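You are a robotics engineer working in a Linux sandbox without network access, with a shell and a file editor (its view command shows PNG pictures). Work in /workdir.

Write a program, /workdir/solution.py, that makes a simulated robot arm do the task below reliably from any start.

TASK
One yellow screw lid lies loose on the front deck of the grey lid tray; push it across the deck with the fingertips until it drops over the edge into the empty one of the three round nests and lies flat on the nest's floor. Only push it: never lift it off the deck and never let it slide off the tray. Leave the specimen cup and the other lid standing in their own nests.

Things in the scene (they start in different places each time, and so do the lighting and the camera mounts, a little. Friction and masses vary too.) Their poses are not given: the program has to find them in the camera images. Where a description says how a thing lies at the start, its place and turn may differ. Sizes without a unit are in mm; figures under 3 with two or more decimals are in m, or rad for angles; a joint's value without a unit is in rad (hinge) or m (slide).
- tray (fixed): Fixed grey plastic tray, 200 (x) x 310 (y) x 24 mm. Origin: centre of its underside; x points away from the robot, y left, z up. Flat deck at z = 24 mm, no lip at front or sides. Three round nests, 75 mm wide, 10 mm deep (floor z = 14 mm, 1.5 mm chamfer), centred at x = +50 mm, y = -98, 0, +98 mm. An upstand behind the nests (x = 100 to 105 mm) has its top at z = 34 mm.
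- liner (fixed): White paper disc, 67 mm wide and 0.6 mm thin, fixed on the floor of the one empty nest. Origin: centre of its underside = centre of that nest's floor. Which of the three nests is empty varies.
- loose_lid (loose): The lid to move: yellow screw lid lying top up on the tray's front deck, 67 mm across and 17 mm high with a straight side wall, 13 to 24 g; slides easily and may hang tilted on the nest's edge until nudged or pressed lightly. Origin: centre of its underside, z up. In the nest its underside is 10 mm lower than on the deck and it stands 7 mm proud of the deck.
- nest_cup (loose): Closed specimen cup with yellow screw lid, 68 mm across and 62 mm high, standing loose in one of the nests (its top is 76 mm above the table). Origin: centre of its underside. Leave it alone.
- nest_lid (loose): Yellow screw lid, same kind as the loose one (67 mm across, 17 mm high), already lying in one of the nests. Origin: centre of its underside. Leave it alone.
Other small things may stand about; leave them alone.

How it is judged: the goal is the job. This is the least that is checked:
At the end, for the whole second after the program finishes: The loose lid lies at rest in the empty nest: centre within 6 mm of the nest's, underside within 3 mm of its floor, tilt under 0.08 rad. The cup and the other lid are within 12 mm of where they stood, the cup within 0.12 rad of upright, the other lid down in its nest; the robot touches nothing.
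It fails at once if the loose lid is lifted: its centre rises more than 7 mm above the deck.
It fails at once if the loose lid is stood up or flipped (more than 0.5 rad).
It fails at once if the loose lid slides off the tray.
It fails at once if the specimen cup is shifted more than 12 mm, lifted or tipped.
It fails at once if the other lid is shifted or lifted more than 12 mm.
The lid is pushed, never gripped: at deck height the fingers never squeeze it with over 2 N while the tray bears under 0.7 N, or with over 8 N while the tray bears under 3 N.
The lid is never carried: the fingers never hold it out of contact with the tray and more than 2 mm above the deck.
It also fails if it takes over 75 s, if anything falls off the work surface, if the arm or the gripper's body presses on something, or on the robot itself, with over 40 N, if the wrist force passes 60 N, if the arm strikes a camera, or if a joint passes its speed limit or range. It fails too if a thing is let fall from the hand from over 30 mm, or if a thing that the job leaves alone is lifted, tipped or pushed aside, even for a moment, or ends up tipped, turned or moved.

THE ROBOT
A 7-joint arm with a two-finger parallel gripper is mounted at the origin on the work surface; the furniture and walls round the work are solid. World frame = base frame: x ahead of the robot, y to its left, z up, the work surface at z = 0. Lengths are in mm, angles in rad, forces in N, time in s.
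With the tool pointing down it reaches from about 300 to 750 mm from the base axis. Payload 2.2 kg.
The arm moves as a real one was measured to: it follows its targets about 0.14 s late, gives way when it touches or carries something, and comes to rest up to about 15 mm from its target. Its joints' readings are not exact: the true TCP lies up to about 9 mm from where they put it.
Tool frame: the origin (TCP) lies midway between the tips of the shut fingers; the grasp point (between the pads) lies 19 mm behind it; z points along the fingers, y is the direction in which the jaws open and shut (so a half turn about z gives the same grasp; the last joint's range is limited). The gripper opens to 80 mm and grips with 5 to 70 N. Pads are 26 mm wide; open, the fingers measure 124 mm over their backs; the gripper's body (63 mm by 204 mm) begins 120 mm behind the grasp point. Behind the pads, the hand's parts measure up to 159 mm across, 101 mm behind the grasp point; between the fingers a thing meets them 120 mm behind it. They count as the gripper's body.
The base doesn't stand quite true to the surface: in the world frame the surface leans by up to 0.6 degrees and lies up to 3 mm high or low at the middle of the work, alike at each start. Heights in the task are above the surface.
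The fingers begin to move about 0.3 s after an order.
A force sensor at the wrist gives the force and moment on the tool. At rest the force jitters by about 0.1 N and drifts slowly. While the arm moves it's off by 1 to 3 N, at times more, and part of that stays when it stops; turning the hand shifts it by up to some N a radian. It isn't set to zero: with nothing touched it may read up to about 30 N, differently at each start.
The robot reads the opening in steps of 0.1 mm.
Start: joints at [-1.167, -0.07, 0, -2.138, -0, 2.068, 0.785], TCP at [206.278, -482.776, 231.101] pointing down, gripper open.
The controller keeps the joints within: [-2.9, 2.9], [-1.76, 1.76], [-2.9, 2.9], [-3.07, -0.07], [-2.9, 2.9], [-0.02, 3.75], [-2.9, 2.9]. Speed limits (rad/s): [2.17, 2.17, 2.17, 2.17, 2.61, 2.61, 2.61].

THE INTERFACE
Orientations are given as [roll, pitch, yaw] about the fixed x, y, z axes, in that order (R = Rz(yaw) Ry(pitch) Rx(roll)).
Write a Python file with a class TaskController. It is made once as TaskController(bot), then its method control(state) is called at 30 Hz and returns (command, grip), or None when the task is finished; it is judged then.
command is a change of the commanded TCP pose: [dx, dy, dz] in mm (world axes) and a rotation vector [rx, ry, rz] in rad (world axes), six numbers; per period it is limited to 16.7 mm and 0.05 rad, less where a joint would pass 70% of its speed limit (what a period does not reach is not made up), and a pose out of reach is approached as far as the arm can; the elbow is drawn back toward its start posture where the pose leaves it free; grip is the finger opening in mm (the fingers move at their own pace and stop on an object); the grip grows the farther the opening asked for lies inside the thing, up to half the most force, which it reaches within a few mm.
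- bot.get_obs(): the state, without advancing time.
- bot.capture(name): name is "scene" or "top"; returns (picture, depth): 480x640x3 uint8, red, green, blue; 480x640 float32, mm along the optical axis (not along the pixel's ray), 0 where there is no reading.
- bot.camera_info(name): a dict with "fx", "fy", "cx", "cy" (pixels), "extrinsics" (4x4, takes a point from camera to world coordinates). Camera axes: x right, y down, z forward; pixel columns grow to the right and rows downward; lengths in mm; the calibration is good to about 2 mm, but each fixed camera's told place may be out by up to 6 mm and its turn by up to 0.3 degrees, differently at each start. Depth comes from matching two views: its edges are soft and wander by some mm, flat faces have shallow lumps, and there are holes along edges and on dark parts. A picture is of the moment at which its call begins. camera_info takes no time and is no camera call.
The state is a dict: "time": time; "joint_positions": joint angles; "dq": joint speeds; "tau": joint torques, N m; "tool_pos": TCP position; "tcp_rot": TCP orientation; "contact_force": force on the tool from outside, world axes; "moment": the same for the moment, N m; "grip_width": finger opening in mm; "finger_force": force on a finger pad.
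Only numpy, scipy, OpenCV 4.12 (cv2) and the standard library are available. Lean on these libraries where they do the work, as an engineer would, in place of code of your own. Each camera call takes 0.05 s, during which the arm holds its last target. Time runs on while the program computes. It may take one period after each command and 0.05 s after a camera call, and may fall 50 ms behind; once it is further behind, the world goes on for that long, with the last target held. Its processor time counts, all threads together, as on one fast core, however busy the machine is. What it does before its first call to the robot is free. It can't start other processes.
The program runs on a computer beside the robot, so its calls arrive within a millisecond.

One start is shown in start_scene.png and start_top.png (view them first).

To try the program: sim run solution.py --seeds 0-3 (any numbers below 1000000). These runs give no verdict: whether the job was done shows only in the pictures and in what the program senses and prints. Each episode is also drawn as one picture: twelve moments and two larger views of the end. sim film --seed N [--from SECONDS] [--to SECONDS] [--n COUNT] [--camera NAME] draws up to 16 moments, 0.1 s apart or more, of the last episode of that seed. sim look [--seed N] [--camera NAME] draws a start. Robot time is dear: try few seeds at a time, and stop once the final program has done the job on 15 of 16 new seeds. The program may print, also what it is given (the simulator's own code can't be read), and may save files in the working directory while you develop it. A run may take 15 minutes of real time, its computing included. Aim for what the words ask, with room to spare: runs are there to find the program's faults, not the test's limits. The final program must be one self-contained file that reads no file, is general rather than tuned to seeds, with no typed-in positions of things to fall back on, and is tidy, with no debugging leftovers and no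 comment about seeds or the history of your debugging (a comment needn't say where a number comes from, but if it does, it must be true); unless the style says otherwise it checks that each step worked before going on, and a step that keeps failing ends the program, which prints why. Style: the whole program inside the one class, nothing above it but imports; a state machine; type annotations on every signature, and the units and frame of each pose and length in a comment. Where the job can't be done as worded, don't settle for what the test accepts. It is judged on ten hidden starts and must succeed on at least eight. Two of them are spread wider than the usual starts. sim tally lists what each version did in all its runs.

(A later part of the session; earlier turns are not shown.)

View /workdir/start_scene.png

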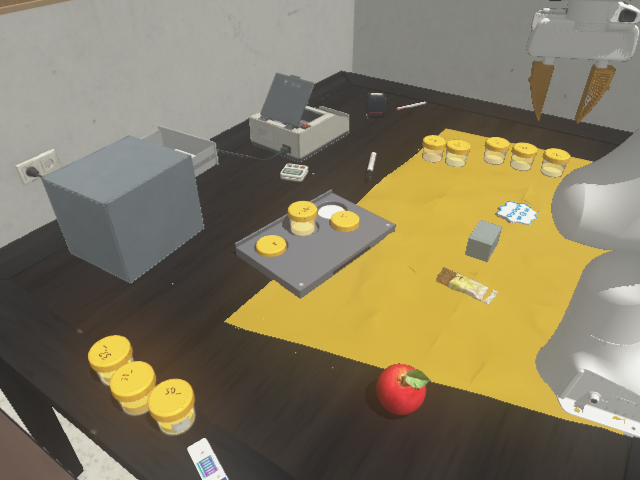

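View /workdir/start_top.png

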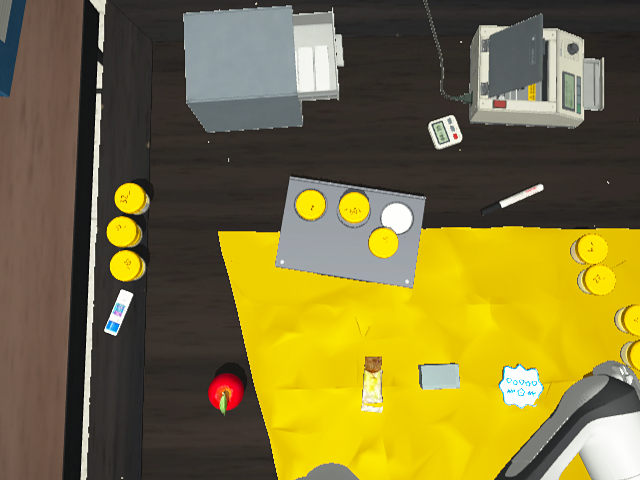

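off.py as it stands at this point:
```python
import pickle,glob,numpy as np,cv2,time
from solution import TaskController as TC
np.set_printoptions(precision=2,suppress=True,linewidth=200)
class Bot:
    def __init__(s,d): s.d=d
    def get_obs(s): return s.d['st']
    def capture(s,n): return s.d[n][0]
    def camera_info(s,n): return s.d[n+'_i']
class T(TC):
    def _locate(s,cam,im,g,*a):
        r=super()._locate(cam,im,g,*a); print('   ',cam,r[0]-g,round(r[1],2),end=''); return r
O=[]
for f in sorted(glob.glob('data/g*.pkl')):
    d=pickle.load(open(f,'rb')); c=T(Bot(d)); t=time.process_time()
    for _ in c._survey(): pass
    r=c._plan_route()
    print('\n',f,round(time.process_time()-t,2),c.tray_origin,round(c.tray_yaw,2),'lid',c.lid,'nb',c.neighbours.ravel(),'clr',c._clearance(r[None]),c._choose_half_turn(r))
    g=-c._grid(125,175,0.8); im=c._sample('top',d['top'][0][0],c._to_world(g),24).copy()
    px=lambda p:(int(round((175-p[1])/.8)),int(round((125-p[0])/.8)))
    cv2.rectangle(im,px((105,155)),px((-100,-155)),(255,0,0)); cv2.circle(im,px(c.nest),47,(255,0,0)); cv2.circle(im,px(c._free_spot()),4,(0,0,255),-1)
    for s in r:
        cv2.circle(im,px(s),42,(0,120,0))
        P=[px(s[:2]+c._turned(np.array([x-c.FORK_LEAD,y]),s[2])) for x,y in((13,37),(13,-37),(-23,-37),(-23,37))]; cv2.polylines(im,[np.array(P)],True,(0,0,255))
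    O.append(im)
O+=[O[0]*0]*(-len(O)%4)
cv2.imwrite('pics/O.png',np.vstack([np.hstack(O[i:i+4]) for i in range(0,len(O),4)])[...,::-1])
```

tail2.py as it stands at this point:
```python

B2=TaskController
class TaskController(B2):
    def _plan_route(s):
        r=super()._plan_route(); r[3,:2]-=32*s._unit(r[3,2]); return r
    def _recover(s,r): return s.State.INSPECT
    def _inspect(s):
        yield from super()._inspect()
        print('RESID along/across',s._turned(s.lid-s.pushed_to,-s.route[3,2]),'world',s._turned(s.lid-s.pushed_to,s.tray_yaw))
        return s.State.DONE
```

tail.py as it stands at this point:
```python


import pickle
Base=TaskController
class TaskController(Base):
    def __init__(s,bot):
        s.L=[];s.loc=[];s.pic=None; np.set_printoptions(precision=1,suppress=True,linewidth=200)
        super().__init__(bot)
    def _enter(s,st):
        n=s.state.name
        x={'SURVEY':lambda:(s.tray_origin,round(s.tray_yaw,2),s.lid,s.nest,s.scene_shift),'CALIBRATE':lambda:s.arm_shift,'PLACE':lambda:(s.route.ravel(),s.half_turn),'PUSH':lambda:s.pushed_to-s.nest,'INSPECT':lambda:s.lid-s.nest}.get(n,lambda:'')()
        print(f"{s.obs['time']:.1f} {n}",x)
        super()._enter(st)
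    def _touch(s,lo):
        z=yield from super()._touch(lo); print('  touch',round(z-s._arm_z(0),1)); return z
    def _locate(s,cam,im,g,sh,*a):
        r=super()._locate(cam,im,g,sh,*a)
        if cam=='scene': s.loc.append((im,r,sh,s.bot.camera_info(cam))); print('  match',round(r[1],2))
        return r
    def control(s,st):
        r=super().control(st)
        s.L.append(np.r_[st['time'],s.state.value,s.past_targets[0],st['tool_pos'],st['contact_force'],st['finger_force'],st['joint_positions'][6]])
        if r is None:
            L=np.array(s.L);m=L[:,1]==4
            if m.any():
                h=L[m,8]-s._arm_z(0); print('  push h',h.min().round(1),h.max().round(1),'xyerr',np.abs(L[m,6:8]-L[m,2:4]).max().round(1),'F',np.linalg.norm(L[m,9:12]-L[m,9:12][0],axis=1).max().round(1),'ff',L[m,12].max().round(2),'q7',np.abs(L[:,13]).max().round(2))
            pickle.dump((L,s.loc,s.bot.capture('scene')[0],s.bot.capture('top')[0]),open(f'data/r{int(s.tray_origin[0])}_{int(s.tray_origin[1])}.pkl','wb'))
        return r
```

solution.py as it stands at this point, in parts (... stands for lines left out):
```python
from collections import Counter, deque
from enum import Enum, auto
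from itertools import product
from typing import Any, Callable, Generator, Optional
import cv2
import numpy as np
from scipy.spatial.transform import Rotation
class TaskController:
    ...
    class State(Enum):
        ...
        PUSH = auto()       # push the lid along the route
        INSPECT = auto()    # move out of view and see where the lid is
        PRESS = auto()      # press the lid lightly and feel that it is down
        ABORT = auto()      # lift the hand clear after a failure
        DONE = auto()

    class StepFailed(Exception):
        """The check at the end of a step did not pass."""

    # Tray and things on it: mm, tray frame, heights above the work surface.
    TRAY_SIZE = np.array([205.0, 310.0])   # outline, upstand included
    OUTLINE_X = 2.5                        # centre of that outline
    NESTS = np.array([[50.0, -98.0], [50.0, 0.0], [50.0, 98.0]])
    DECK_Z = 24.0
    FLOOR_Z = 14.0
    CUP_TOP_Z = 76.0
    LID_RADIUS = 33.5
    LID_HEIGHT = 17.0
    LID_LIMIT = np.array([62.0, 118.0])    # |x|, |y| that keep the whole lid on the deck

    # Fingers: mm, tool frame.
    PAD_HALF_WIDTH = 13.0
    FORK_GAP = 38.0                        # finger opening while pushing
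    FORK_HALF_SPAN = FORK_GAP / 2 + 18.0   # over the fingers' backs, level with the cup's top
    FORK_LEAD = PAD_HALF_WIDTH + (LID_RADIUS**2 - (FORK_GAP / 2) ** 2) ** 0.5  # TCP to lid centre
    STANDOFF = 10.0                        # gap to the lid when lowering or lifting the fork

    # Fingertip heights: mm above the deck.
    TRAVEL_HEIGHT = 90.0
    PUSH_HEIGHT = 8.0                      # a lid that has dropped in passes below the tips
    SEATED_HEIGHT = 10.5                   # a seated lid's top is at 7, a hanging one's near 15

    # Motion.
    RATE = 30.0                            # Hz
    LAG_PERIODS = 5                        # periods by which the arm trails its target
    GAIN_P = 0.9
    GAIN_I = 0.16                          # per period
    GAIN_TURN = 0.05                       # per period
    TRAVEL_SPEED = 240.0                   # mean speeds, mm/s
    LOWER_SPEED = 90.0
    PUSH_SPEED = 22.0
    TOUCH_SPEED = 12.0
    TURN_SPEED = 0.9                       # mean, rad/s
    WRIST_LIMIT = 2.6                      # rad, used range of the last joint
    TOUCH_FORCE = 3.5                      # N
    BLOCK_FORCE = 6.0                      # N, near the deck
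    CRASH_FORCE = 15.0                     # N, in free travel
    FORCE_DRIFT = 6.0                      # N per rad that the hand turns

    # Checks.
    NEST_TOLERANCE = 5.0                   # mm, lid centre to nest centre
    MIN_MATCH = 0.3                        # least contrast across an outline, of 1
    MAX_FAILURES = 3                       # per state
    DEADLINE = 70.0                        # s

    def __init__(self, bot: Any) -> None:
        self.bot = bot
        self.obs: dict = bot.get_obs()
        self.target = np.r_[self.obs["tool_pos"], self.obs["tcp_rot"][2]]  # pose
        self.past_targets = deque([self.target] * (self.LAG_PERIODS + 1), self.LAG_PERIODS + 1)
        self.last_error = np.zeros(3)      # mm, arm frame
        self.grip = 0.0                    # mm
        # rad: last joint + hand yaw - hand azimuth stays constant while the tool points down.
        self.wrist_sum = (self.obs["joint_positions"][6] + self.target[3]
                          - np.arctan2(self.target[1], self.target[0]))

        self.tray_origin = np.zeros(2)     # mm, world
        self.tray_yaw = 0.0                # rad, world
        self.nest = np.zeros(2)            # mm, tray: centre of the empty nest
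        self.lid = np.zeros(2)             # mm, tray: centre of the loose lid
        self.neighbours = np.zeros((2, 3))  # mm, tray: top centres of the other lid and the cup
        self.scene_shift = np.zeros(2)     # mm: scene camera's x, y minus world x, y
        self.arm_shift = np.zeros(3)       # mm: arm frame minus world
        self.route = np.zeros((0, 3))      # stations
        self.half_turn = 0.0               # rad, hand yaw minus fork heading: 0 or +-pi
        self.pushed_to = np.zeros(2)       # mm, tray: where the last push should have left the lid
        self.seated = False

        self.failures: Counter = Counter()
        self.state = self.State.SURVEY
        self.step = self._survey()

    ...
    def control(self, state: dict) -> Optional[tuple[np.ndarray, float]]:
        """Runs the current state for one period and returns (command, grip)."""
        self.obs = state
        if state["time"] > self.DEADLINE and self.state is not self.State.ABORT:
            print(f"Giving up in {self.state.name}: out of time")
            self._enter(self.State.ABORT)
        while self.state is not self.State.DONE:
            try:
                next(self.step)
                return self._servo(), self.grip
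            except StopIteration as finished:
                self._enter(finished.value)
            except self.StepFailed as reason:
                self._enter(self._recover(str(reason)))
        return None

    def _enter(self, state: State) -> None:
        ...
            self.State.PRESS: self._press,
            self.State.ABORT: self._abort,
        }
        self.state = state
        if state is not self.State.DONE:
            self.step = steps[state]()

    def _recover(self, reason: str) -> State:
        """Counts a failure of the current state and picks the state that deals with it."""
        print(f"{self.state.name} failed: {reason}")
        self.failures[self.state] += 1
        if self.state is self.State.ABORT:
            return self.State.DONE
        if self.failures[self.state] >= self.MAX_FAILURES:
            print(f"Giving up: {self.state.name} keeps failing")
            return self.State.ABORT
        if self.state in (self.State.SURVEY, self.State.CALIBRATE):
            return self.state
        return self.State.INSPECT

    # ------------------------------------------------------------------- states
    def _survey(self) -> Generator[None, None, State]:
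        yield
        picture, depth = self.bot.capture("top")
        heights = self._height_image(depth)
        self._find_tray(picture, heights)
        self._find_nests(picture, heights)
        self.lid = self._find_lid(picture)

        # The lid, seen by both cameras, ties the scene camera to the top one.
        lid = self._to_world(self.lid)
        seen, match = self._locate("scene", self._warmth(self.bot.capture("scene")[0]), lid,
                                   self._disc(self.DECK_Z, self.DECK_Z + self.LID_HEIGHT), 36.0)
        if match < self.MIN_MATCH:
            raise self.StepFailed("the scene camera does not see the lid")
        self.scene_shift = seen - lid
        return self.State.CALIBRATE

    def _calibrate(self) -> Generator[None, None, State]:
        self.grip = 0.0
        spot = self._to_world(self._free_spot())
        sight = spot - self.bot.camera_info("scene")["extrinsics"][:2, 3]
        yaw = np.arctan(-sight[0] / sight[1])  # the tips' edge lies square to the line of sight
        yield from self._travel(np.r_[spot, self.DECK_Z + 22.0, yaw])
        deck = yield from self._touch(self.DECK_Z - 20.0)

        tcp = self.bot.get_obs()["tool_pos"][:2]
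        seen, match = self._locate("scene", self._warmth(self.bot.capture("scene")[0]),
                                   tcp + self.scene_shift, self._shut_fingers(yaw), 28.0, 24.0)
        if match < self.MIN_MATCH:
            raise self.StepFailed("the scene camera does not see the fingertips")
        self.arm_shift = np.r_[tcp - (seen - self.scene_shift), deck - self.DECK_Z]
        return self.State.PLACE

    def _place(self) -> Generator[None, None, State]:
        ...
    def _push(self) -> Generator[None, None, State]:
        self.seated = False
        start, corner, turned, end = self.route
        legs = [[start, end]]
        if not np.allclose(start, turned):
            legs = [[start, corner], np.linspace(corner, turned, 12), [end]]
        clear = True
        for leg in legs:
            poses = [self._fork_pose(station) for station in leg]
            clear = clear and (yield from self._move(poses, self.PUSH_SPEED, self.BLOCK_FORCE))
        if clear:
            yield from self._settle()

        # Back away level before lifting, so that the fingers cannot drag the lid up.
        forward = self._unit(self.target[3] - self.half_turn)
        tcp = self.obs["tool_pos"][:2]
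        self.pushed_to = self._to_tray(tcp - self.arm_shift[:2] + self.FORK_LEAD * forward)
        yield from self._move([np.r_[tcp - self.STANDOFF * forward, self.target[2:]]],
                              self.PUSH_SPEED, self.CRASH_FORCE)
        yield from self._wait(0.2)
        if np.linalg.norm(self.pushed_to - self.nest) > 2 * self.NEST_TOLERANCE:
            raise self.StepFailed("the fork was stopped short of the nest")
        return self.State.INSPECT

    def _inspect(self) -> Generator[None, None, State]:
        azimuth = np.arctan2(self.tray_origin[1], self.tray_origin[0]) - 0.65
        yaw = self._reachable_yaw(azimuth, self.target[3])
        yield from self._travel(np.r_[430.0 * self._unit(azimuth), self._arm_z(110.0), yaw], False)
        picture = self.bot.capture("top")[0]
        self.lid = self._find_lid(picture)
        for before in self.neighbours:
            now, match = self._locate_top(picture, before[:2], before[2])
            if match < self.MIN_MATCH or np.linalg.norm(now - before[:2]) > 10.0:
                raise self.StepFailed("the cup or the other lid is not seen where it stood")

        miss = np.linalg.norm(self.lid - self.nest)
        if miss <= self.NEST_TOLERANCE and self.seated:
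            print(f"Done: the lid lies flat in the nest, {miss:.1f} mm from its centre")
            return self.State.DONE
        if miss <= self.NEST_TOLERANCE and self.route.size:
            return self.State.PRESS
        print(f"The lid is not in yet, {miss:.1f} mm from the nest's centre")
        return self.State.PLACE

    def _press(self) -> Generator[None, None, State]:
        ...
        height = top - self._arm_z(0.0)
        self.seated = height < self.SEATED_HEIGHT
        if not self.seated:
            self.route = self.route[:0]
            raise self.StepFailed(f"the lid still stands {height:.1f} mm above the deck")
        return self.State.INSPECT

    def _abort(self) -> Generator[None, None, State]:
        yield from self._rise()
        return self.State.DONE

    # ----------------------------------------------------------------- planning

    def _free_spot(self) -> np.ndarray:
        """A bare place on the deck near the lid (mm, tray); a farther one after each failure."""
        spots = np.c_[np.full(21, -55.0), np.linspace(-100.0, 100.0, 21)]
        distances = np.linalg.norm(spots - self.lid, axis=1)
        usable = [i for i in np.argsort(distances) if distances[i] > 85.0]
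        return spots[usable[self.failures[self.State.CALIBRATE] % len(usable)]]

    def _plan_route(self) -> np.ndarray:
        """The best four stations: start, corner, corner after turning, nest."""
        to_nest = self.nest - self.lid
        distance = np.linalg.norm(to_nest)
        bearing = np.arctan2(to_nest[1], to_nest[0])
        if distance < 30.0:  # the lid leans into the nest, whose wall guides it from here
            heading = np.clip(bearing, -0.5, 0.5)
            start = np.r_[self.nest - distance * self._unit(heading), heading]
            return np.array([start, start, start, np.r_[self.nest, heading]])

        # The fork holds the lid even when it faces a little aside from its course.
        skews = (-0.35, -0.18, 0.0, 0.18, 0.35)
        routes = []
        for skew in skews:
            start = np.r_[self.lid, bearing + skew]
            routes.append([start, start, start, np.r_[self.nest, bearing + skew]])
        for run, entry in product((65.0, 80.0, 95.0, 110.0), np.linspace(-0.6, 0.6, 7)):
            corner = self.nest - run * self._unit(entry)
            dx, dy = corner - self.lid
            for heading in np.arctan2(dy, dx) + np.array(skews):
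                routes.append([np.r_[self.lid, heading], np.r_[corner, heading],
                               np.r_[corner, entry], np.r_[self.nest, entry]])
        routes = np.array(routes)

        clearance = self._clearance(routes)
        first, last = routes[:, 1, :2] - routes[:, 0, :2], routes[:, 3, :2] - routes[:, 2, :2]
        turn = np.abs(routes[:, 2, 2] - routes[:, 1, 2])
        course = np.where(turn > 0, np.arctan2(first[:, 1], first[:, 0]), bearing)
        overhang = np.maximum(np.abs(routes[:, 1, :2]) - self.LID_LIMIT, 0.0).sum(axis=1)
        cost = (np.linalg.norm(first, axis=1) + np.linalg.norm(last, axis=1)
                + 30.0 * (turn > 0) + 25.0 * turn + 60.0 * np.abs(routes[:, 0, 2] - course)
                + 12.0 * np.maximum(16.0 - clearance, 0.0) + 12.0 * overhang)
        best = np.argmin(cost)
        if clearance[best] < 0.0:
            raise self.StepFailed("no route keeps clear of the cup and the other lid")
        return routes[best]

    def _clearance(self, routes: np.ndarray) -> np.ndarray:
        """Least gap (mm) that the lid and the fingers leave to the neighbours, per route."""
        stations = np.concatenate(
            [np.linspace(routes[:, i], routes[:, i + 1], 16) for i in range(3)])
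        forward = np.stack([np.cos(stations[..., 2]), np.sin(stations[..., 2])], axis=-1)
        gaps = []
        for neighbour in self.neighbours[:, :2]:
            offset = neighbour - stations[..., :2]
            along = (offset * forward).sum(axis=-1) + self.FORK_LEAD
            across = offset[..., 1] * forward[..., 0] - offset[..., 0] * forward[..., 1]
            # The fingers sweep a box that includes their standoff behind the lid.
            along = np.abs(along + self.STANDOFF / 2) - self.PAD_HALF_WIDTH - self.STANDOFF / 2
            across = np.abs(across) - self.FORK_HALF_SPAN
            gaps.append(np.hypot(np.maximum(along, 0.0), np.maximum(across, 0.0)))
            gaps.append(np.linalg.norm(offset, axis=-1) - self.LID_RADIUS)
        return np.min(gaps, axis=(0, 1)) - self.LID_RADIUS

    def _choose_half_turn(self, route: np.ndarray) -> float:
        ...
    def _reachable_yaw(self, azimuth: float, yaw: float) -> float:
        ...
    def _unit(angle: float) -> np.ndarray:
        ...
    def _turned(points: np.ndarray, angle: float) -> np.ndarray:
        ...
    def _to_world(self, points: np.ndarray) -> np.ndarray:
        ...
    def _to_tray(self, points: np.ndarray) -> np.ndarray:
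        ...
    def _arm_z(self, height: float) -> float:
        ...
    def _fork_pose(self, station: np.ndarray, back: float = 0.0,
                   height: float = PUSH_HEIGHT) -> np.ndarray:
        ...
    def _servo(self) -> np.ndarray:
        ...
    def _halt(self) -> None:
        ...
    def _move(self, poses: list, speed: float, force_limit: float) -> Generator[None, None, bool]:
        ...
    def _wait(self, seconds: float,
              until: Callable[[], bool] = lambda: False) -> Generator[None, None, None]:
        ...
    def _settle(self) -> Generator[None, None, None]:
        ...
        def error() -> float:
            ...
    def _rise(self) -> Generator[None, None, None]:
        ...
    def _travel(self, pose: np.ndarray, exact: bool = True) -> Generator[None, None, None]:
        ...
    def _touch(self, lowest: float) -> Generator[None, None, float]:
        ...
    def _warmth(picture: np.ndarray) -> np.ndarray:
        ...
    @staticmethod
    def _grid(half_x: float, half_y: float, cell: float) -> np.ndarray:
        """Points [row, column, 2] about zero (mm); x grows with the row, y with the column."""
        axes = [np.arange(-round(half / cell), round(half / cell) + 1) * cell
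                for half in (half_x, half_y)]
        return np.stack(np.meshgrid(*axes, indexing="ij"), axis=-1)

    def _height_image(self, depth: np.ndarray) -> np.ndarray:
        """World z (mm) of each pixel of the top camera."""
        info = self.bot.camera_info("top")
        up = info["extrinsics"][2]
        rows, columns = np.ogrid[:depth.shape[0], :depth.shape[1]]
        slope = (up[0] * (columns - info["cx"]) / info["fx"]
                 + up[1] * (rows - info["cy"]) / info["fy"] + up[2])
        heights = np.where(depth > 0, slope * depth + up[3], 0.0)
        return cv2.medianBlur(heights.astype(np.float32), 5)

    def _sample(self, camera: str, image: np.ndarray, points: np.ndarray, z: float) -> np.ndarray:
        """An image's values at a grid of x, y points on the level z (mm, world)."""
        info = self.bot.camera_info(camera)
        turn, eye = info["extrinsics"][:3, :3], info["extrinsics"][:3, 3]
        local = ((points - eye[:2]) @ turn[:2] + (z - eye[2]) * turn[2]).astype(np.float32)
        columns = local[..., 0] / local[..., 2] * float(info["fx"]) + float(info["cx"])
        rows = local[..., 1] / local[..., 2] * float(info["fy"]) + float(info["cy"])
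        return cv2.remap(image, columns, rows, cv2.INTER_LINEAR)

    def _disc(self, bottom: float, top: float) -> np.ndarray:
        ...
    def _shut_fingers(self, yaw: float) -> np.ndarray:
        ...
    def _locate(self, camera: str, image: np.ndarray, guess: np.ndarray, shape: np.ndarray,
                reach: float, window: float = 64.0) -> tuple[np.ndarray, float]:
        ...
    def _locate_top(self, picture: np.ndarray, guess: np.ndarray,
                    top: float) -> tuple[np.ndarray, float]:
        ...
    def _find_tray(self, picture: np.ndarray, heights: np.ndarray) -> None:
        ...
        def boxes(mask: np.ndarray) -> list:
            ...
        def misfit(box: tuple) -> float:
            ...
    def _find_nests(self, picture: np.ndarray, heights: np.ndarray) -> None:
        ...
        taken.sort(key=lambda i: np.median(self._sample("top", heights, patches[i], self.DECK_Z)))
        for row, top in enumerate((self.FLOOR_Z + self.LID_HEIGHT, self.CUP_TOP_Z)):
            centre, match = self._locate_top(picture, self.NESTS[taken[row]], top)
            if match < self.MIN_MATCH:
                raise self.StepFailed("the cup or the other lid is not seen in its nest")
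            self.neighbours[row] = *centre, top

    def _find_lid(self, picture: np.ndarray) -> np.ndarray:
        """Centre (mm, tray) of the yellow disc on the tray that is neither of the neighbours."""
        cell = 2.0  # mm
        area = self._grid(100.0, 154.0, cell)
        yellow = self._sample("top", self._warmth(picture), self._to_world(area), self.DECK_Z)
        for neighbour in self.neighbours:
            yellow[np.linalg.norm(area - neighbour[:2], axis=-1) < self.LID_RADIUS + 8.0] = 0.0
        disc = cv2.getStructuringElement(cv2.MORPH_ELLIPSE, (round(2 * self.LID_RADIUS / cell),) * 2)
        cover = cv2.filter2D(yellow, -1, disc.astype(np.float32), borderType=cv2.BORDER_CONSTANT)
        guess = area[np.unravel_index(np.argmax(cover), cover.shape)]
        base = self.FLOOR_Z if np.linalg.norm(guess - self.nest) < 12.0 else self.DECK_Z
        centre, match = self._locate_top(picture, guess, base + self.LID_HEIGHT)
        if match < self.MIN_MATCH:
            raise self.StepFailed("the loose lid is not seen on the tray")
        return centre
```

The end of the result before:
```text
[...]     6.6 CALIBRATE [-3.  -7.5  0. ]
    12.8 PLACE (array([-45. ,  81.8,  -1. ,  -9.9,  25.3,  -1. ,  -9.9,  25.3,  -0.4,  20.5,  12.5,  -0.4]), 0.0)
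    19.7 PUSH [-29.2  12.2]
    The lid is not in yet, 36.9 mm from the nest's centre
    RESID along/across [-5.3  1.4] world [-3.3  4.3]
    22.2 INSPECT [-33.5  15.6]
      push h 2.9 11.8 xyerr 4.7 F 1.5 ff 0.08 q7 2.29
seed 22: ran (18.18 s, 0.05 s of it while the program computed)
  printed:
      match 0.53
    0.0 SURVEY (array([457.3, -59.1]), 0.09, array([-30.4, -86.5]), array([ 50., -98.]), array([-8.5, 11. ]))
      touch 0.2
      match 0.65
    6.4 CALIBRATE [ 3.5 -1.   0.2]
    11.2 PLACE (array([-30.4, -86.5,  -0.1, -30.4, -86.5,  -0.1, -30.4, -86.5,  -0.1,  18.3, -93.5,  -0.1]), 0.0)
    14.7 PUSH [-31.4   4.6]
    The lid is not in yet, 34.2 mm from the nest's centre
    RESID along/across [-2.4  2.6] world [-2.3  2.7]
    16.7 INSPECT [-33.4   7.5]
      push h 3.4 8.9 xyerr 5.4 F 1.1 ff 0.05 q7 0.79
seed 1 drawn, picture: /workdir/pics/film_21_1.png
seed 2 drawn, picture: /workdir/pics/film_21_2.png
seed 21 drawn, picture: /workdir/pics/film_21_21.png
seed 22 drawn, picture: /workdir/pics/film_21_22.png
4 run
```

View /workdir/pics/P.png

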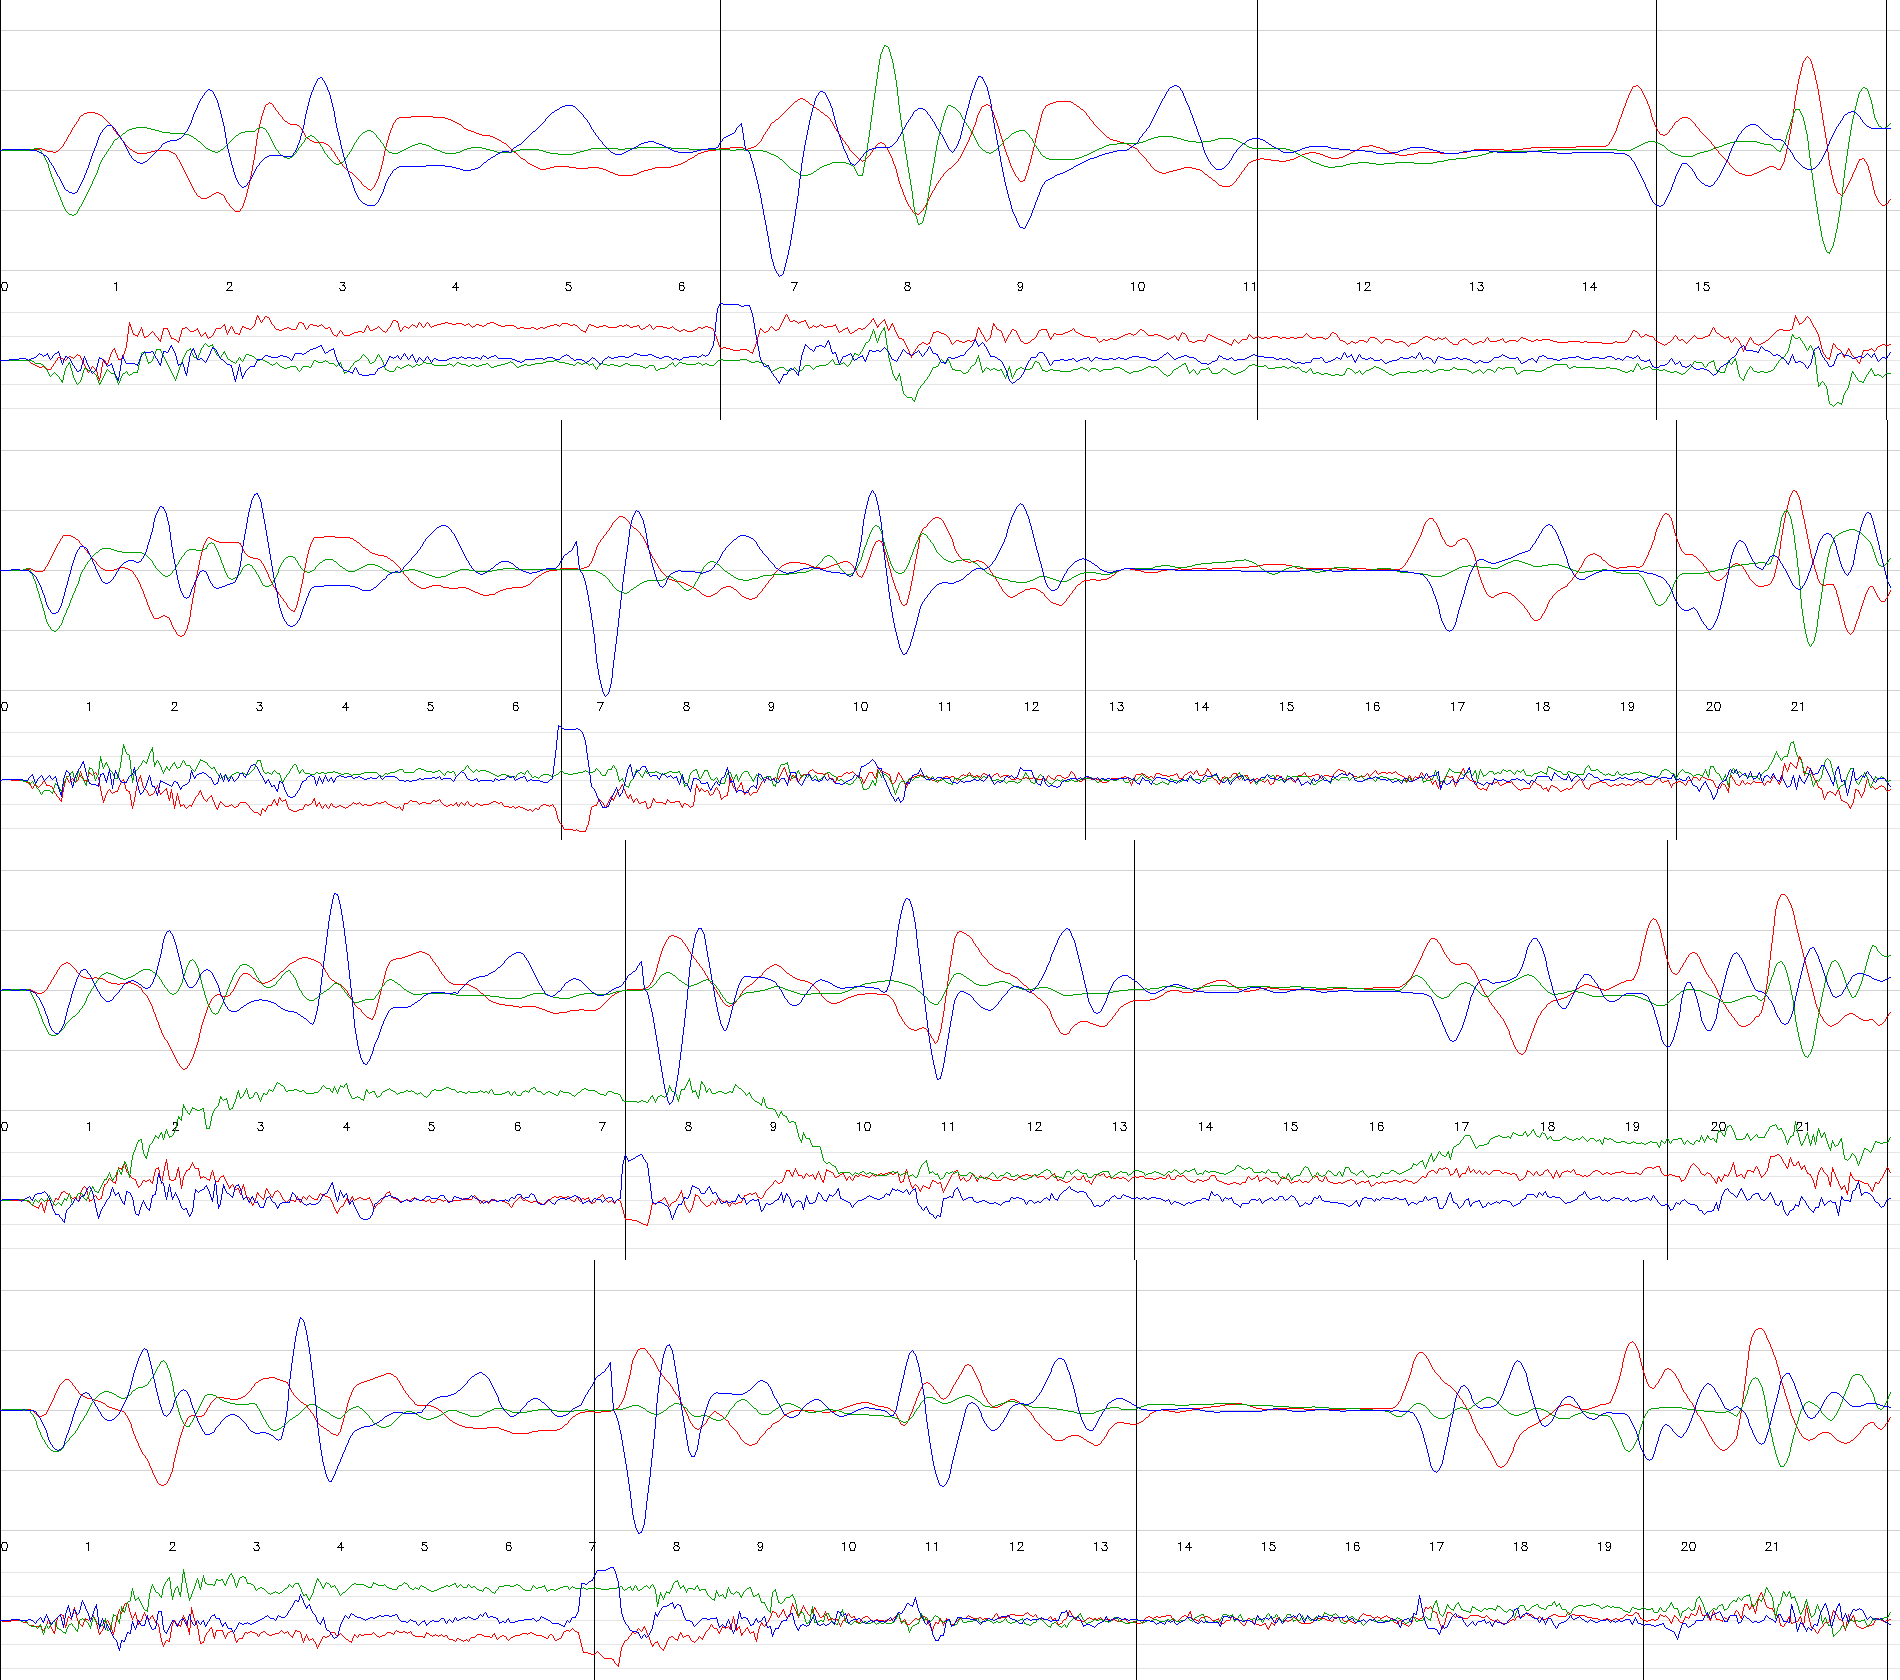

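```bash
cd /workdir; cat > ov.py <<'E'
import pickle,glob,numpy as np,cv2
R=[]
for f in sorted(glob.glob('data/r*.pkl'))[:4]:
    o=[]
    for im,(c,m),sh,i in pickle.load(open(f,'rb'))[1][:2]:
        E=i['extrinsics'];p=(np.c_[sh[:,:2]+c,sh[:,2]]-E[:3,3])@E[:3,:3];uv=p[:,:2]/p[:,2:]*i['fx']+[i['cx'],i['cy']]
        u,v=np.int32(uv.mean(0))-22
        a=cv2.cvtColor(cv2.resize(np.uint8(im[v:v+44,u:u+44]*255),None,fx=10,fy=10,interpolation=0),cv2.COLOR_GRAY2BGR)
        cv2.polylines(a,[cv2.convexHull(np.int32((uv-[u,v]+.5)*10))],True,(0,0,255)); o.append(a)
    R.append(np.vstack(o))
cv2.imwrite('pics/F.png',np.hstack(R))
E
python3 ov.py
```

View /workdir/pics/F.png

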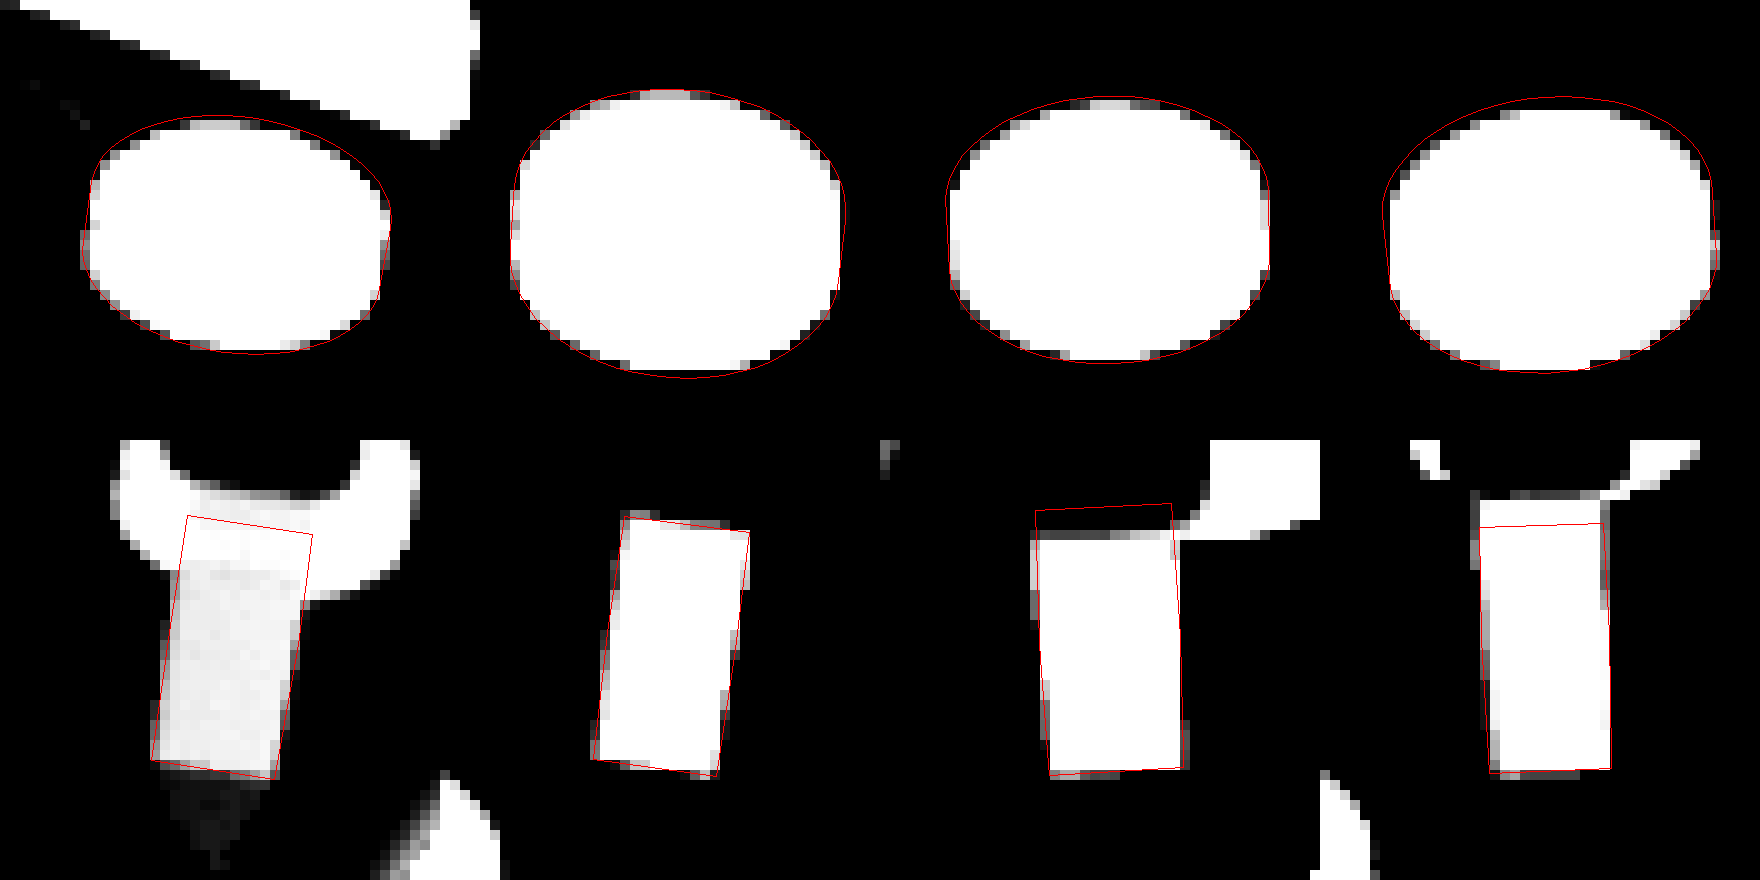

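```bash
cd /workdir; python3 - <<'E'
s=open('solution.py').read()
def rep(a,b):
    global s
    assert s.count(a)==1,(s.count(a),a); s=s.replace(a,b)
rep("GAIN_P = 0.9","GAIN_P = 0.75"); rep("GAIN_I = 0.16 ","GAIN_I = 0.15 ")
rep('''        """The check at the end of a step did not pass."""
''','''        """A step's check did not pass; `resume` is the state to go on with, if not the usual."""

        def __init__(self, reason: str, resume: Optional[Enum] = None) -> None:
            super().__init__(reason)
            self.resume = resume
''')
rep("self._recover(str(reason))","self._recover(failure)"); rep("except self.StepFailed as reason","except self.StepFailed as failure")
rep("def _recover(self, reason: str)","def _recover(self, failure: StepFailed)"); rep("failed: {reason}","failed: {failure}")
rep('''        return self.State.INSPECT

    # ------------------------------------------------------------------- states''','''        return failure.resume or self.State.INSPECT

    # ------------------------------------------------------------------- states''')
rep('''    # Fingers: mm, tool frame.
''','''    # Hand: mm, tool frame.
    BODY_HALF_SIZE = np.array([32.0, 102.0])
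''')
rep('''lifting the fork
''','''lifting the fork
    SIGHTING_BIAS = 4.0                    # the scene camera sees the tips this much too far off
''')
rep("SEATED_HEIGHT = 10.5","SEATED_HEIGHT = 10.0"); rep("NEST_TOLERANCE = 5.0                   # mm, lid centre to nest centre","NEST_TOLERANCE = 6.5                   # mm: a lid seen this near the nest's centre is pressed")
rep('''        self.scene_shift = np.zeros(2) ''','''        self.wall_x = np.inf               # mm, world: nearest tall thing behind the tray
        self.scene_shift = np.zeros(2) ''')
rep('''        self.pushed_to = np.zeros(2)       # mm, tray: where the last push should have left the lid
        self.seated = False
''','''        self.pushed_to: Optional[np.ndarray] = None  # mm, tray: where a whole push left the fork
        self.seated = False                # the lid was felt to be down in the nest
''')
rep('''        yaw = np.arctan(-sight[0] / sight[1])  # the tips' edge lies square to the line of sight
''','''        sight /= np.linalg.norm(sight)
        # The tips' edge faces the camera, turned just enough that the hand does not hide it.
        yaw = np.arctan(-sight[0] / sight[1]) - 0.5
''')
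rep('''        self.arm_shift = np.r_[tcp - (seen - self.scene_shift), deck - self.DECK_Z]
''','''        tips = seen - self.scene_shift - self.SIGHTING_BIAS * sight
        self.arm_shift = np.r_[tcp - tips, deck - self.DECK_Z]
''')
rep('''        self.seated = False
        start,''','''        self.seated = False
        self.pushed_to = None
        start,''')
rep('''        self.pushed_to = self._to_tray(tcp - self.arm_shift[:2] + self.FORK_LEAD * forward)
''','''        reached = self._to_tray(tcp - self.arm_shift[:2] + self.FORK_LEAD * forward)
''')
rep('''        if np.linalg.norm(self.pushed_to - self.nest) > 2 * self.NEST_TOLERANCE:
            raise self.StepFailed("the fork was stopped short of the nest")
''','''        if np.linalg.norm(reached - self.nest) > self.NEST_TOLERANCE:
            raise self.StepFailed("the fork was stopped short of the nest")
        self.pushed_to = reached
''')
a=s.index("        if miss <= self.NEST_TOLERANCE and self.seated:"); b=s.index("    def _abort")
s=s[:a]+'''        if miss > self.NEST_TOLERANCE:
            self._correct_aim()
            raise self.StepFailed(f"the lid is {miss:.0f} mm from the nest's centre",
                                  self.State.PLACE)
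        if not self.seated:
            return self.State.PRESS
        print(f"Done: the lid lies flat in the nest, {miss:.1f} mm from its centre")
        return self.State.DONE

    def _press(self) -> Generator[None, None, State]:
        # A hanging lid is high on the side from which it was pushed.
        self.grip = 0.0
        spot = self._to_world(self.lid - 12.0 * self._unit(self.route[-1, 2]))
        yaw = self._reachable_yaw(np.arctan2(spot[1], spot[0]), self.half_turn)
        yield from self._travel(np.r_[spot + self.arm_shift[:2], self._arm_z(26.0), yaw])
        height = (yield from self._touch(self._arm_z(0.0))) - self._arm_z(0.0)
        self.seated = height < self.SEATED_HEIGHT
        if not self.seated:
            self._correct_aim()
            raise self.StepFailed(f"the lid still stands {height:.1f} mm above the deck",
                                  self.State.PLACE)
        return self.State.INSPECT

'''+s[b:]
rep('''    def _free_spot(''','''    def _correct_aim(self) -> None:
        """After a push that left the lid on the nest's edge, shifts the next by the shortfall."""
        if self.pushed_to is not None and np.linalg.norm(self.pushed_to - self.lid) < 20.0:
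            # The top of a leaning lid is seen some 2 mm ahead of the wall that is pushed.
            shortfall = self.pushed_to - self.lid + 2.0 * self._unit(self.route[-1, 2])
            shortfall *= 8.0 / max(np.linalg.norm(shortfall), 8.0)  # at most 8 mm at a time
            self.arm_shift[:2] += self._turned(shortfall, self.tray_yaw)
        self.pushed_to = None

    def _free_spot(''')
rep('''        """Least gap (mm) that the lid and the fingers leave to the neighbours, per route."""''','''        """Least gap (mm) that the lid, the fingers and the hand leave to things, per route."""''')
rep('''        gaps = []
''','''        tcp_x = self._to_world(stations[..., :2] - self.FORK_LEAD * forward)[..., 0]
        body_x = np.abs(self._turned(forward, self.tray_yaw)) @ self.BODY_HALF_SIZE
        gaps = [self.wall_x - tcp_x - body_x]
''')
rep('''            gaps.append(np.hypot(np.maximum(along, 0.0), np.maximum(across, 0.0)))
            gaps.append(np.linalg.norm(offset, axis=-1) - self.LID_RADIUS)
        return np.min(gaps, axis=(0, 1)) - self.LID_RADIUS
''','''            gaps.append(np.hypot(np.maximum(along, 0.0), np.maximum(across, 0.0)) - self.LID_RADIUS)
            gaps.append(np.linalg.norm(offset, axis=-1) - 2 * self.LID_RADIUS)
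        return np.min(gaps, axis=(0, 1))
''')
rep("no route keeps clear of the cup and the other lid","no route keeps clear of the other things")
rep('''        heights = self._height_image(depth)
        self._find_tray(picture, heights)
        self._find_nests(picture, heights)
''','''        points = self._point_image(depth)
        heights = cv2.medianBlur(points[..., 2].copy(), 5)
        self._find_tray(picture, heights)
        self._find_nests(picture, heights)
        self._find_wall(points[heights > 130.0])
''')
a=s.index("    def _height_image"); b=s.index("    def _sample")
s=s[:a]+'''    def _point_image(self, depth: np.ndarray) -> np.ndarray:
        """World x, y, z (mm) of each pixel of the top camera; zero where depth is missing."""
        info = self.bot.camera_info("top")
        rows, columns = np.indices(depth.shape)
        local = np.dstack([(columns - info["cx"]) / info["fx"] * depth,
                           (rows - info["cy"]) / info["fy"] * depth, depth])
        points = cv2.transform(local, info["extrinsics"][:3]).astype(np.float32)
        points[depth == 0] = 0.0
        return points

'''+s[b:]
rep('''    def _find_lid(''','''    def _find_wall(self, tall: np.ndarray) -> None:
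        """Sets how far ahead the hand may go, from points as high as its body (mm, world)."""
        ahead, aside = (tall[:, :2] - self.tray_origin).T
        behind_tray = tall[(ahead > self.TRAY_SIZE[0] / 2) & (np.abs(aside) < 220.0), 0]
        if behind_tray.size > 100:
            self.wall_x = float(np.percentile(behind_tray, 1))

    def _find_lid(''')
open('solution.py','w').write(s)
E
sed -i "s/'clr'/c.wall_x,'clr'/" off.py; python3 off.py | grep data/
sed -i "s/s.pushed_to-s.nest/(s.pushed_to is not None and s.pushed_to-s.nest)/" tail.py
cat > tail2.py <<'E'

B2=TaskController
class TaskController(B2):
    NEST_TOLERANCE=100
    def _plan_route(s):
        r=super()._plan_route(); r[3,:2]-=32*s._unit(r[3,2]); return r
    def _inspect(s):
        yield from super()._inspect()
        print('RESID along/across',s._turned(s.lid-s.pushed_to,-s.route[3,2]),'world',s._turned(s.lid-s.pushed_to,s.tray_yaw))
        return s.State.DONE
E
rm data/r*; cat solution.py tail.py tail2.py > dev2.py; sim run dev2.py --seeds 14,15,30,37 | grep -v peaks; python3 ov.py
```

View /workdir/pics/F.png

```text
 data/g0.pkl 0.19 [654.84  27.17] -0.24 lid [-43.82  67.03] nb [ 48.91 -97.76  31.    49.03  97.76  76.  ] 818.59375 clr [19.16] 0.0
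 data/g1.pkl 0.18 [ 497.66 -103.17] 0.05 lid [-43.98  56.5 ] nb [49.08  1.55 31.   49.08 99.55 76.  ] 820.2666015625 clr [15.94] 0.0
 data/g2.pkl 0.15 [620.05 107.29] 0.27 lid [-41.71 -28.57] nb [48.5  96.34 31.   48.77 -0.7  76.  ] 807.5969848632812 clr [18.64] 0.0
 data/g3.pkl 0.15 [622.79 -10.16] -0.29 lid [-37.1  -83.81] nb [49.19 -0.77 31.   49.19 97.23 76.  ] 821.27685546875 clr [26.38] 0.0
 data/g3825953.pkl 0.14 [633.59 -68.52] -0.25 lid [-46.17  90.41] nb [48.55 -0.37 31.   48.31 96.54 76.  ] 825.5099487304688 clr [18.86] 3.141592653589793
 data/g3888354.pkl 0.15 [551.35  -5.57] -0.28 lid [-30.96 -82.28] nb [50.   98.   31.   50.69  1.24 76.  ] 811.4061279296875 clr [27.76] 0.0
 data/g3910805.pkl 0.15 [659.32 -22.84] 0.2 lid [-32.06 -62.1 ] nb [ 48.53   0.29  31.    48.63 -97.22  76.  ] 813.9542846679688 clr [16.27] 0.0
 data/g3914210.pkl 0.14 [573.09 178.75] -0.27 lid [-44.35 -68.62] nb [ 48.69 -98.88  31.    49.09  95.67  76.  ] 812.0253295898438 clr [20.07] 0.0
 data/g3950061.pkl 0.14 [593.11 108.91] -0.23 lid [-54.51  89.82] nb [ 48.66  -0.84  31.    49.4  -97.63  76.  ] 816.5236206054688 clr [30.67] 0.0
 data/g4.pkl 0.16 [469.11  62.25] -0.13 lid [ -5.37 -10.93] nb [ 48.15  96.74  31.    48.88 -97.14  76.  ] 814.45654296875 clr [25.09] 0.0
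 data/g4126050.pkl 0.14 [544.03 -54.97] -0.15 lid [ -5.63 -31.23] nb [ 49.16  96.86  31.    49.01 -98.15  76.  ] 816.2848510742188 clr [18.12] 0.0
 data/g4141311.pkl 0.15 [457.31 -59.15] 0.09 lid [-30.37 -86.46] nb [49.05  0.59 31.   49.   98.09 76.  ] 817.6558837890625 clr [28.26] 0.0
 data/g4181198.pkl 0.15 [ 568.09 -101.59] 0.02 lid [-45.98 -49.  ] nb [ 48.49  97.53  31.    49.   -97.98  76.  ] 820.099365234375 clr [16.31] 0.0
 data/g5.pkl 0.15 [629.39 -84.15] -0.26 lid [-36.19  42.46] nb [ 49.01 -96.19  31.    49.16  97.26  76.  ] 815.00048828125 clr [16.38] 0.0
seed 14: ran (23.17 s, 0.11 s of it while the program computed)
  printed:
      match 0.57
    0.0 SURVEY (array([600.3, -39.8]), 0.22, array([-40. ,  22.4]), array([50., 98.]), array([-0.5,  3.5]))
      touch 0.3
      match 0.7
    6.6 CALIBRATE [  4.  -14.4   0.3]
    12.4 PLACE (array([-40. ,  22.4,   1. ,  -9.9,  72.7,   1. ,  -9.9,  72.7,   0.4,  20.5,  85.5,   0.4]), 0.0)
    19.0 PUSH [-29.2 -12.3]
    RESID along/across [-6.2 -2. ] world [-3.9 -5.2]
    21.7 INSPECT [-34.2 -16.5]
      push h 2.7 13.1 xyerr 5.4 F 1.2 ff 0.19 q7 0.79
seed 15: ran (22.7 s, 0.1 s of it while the program computed)
  printed:
      match 0.54
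    0.0 SURVEY (array([573.1, 178.8]), -0.27, array([-44.3, -68.6]), array([50.,  0.]), array([-7.5,  1. ]))
      touch -0.9
      match 0.75
    7.5 CALIBRATE [ 7.8 -7.9 -0.9]
    12.5 PLACE (array([-44.3, -68.6,   0.9,  -9.9, -25.3,   0.9,  -9.9, -25.3,   0.4,  20.5, -12.5,   0.4]), 0.0)
    18.7 PUSH [-29.  -12.8]
    RESID along/across [-0.5 -1.4] world [-0.3 -1.5]
    21.2 INSPECT [-28.9 -14.3]
      push h 3.2 11.3 xyerr 5.9 F 1.7 ff 0.09 q7 0.99
seed 30: ran (20.22 s, 0.06 s of it while the program computed)
  printed:
      match 0.63
    0.0 SURVEY (array([450.9,  93.4]), 0.06, array([-32.6,  44.5]), array([50., 98.]), array([ 5.5, 10. ]))
      touch -0.3
      match 0.75
    6.9 CALIBRATE [ 9.8  0.9 -0.3]
    11.8 PLACE (array([-32.6,  44.5,   0.4, -32.6,  44.5,   0.4, -32.6,  44.5,   0.4,  20.5,  85.7,   0.4]), 0.0)
    16.1 PUSH [-29.4 -12.2]
    RESID along/across [-3.2 -0.6] world [-2.6 -2. ]
    18.8 INSPECT [-32.1 -14. ]
      push h 3.4 8.8 xyerr 5.0 F 1.4 ff 0.03 q7 0.94
seed 37: ran (20.3 s, 0.07 s of it while the program computed)
  printed:
      match 0.57
    0.0 SURVEY (array([562.2, 153.4]), 0.12, array([-27.6,  45.2]), array([50., 98.]), array([-6.,  3.]))
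      touch -0.6
      match 0.71
    7.1 CALIBRATE [-0.  -6.7 -0.6]
    11.9 PLACE (array([-27.6,  45.2,   0.4, -27.6,  45.2,   0.4, -27.6,  45.2,   0.4,  20.7,  85. ,   0.4]), 0.0)
    16.1 PUSH [-28.9 -13.1]
    RESID along/across [-3.4 -0.9] world [-2.4 -2.6]
    18.9 INSPECT [-31.7 -15.3]
      push h 3.1 8.7 xyerr 5.2 F 0.9 ff 0.04 q7 0.9
seed 14 drawn, picture: /workdir/pics/film_25_14.png
seed 15 drawn, picture: /workdir/pics/film_25_15.png
seed 30 drawn, picture: /workdir/pics/film_25_30.png
seed 37 drawn, picture: /workdir/pics/film_25_37.png
4 run
```

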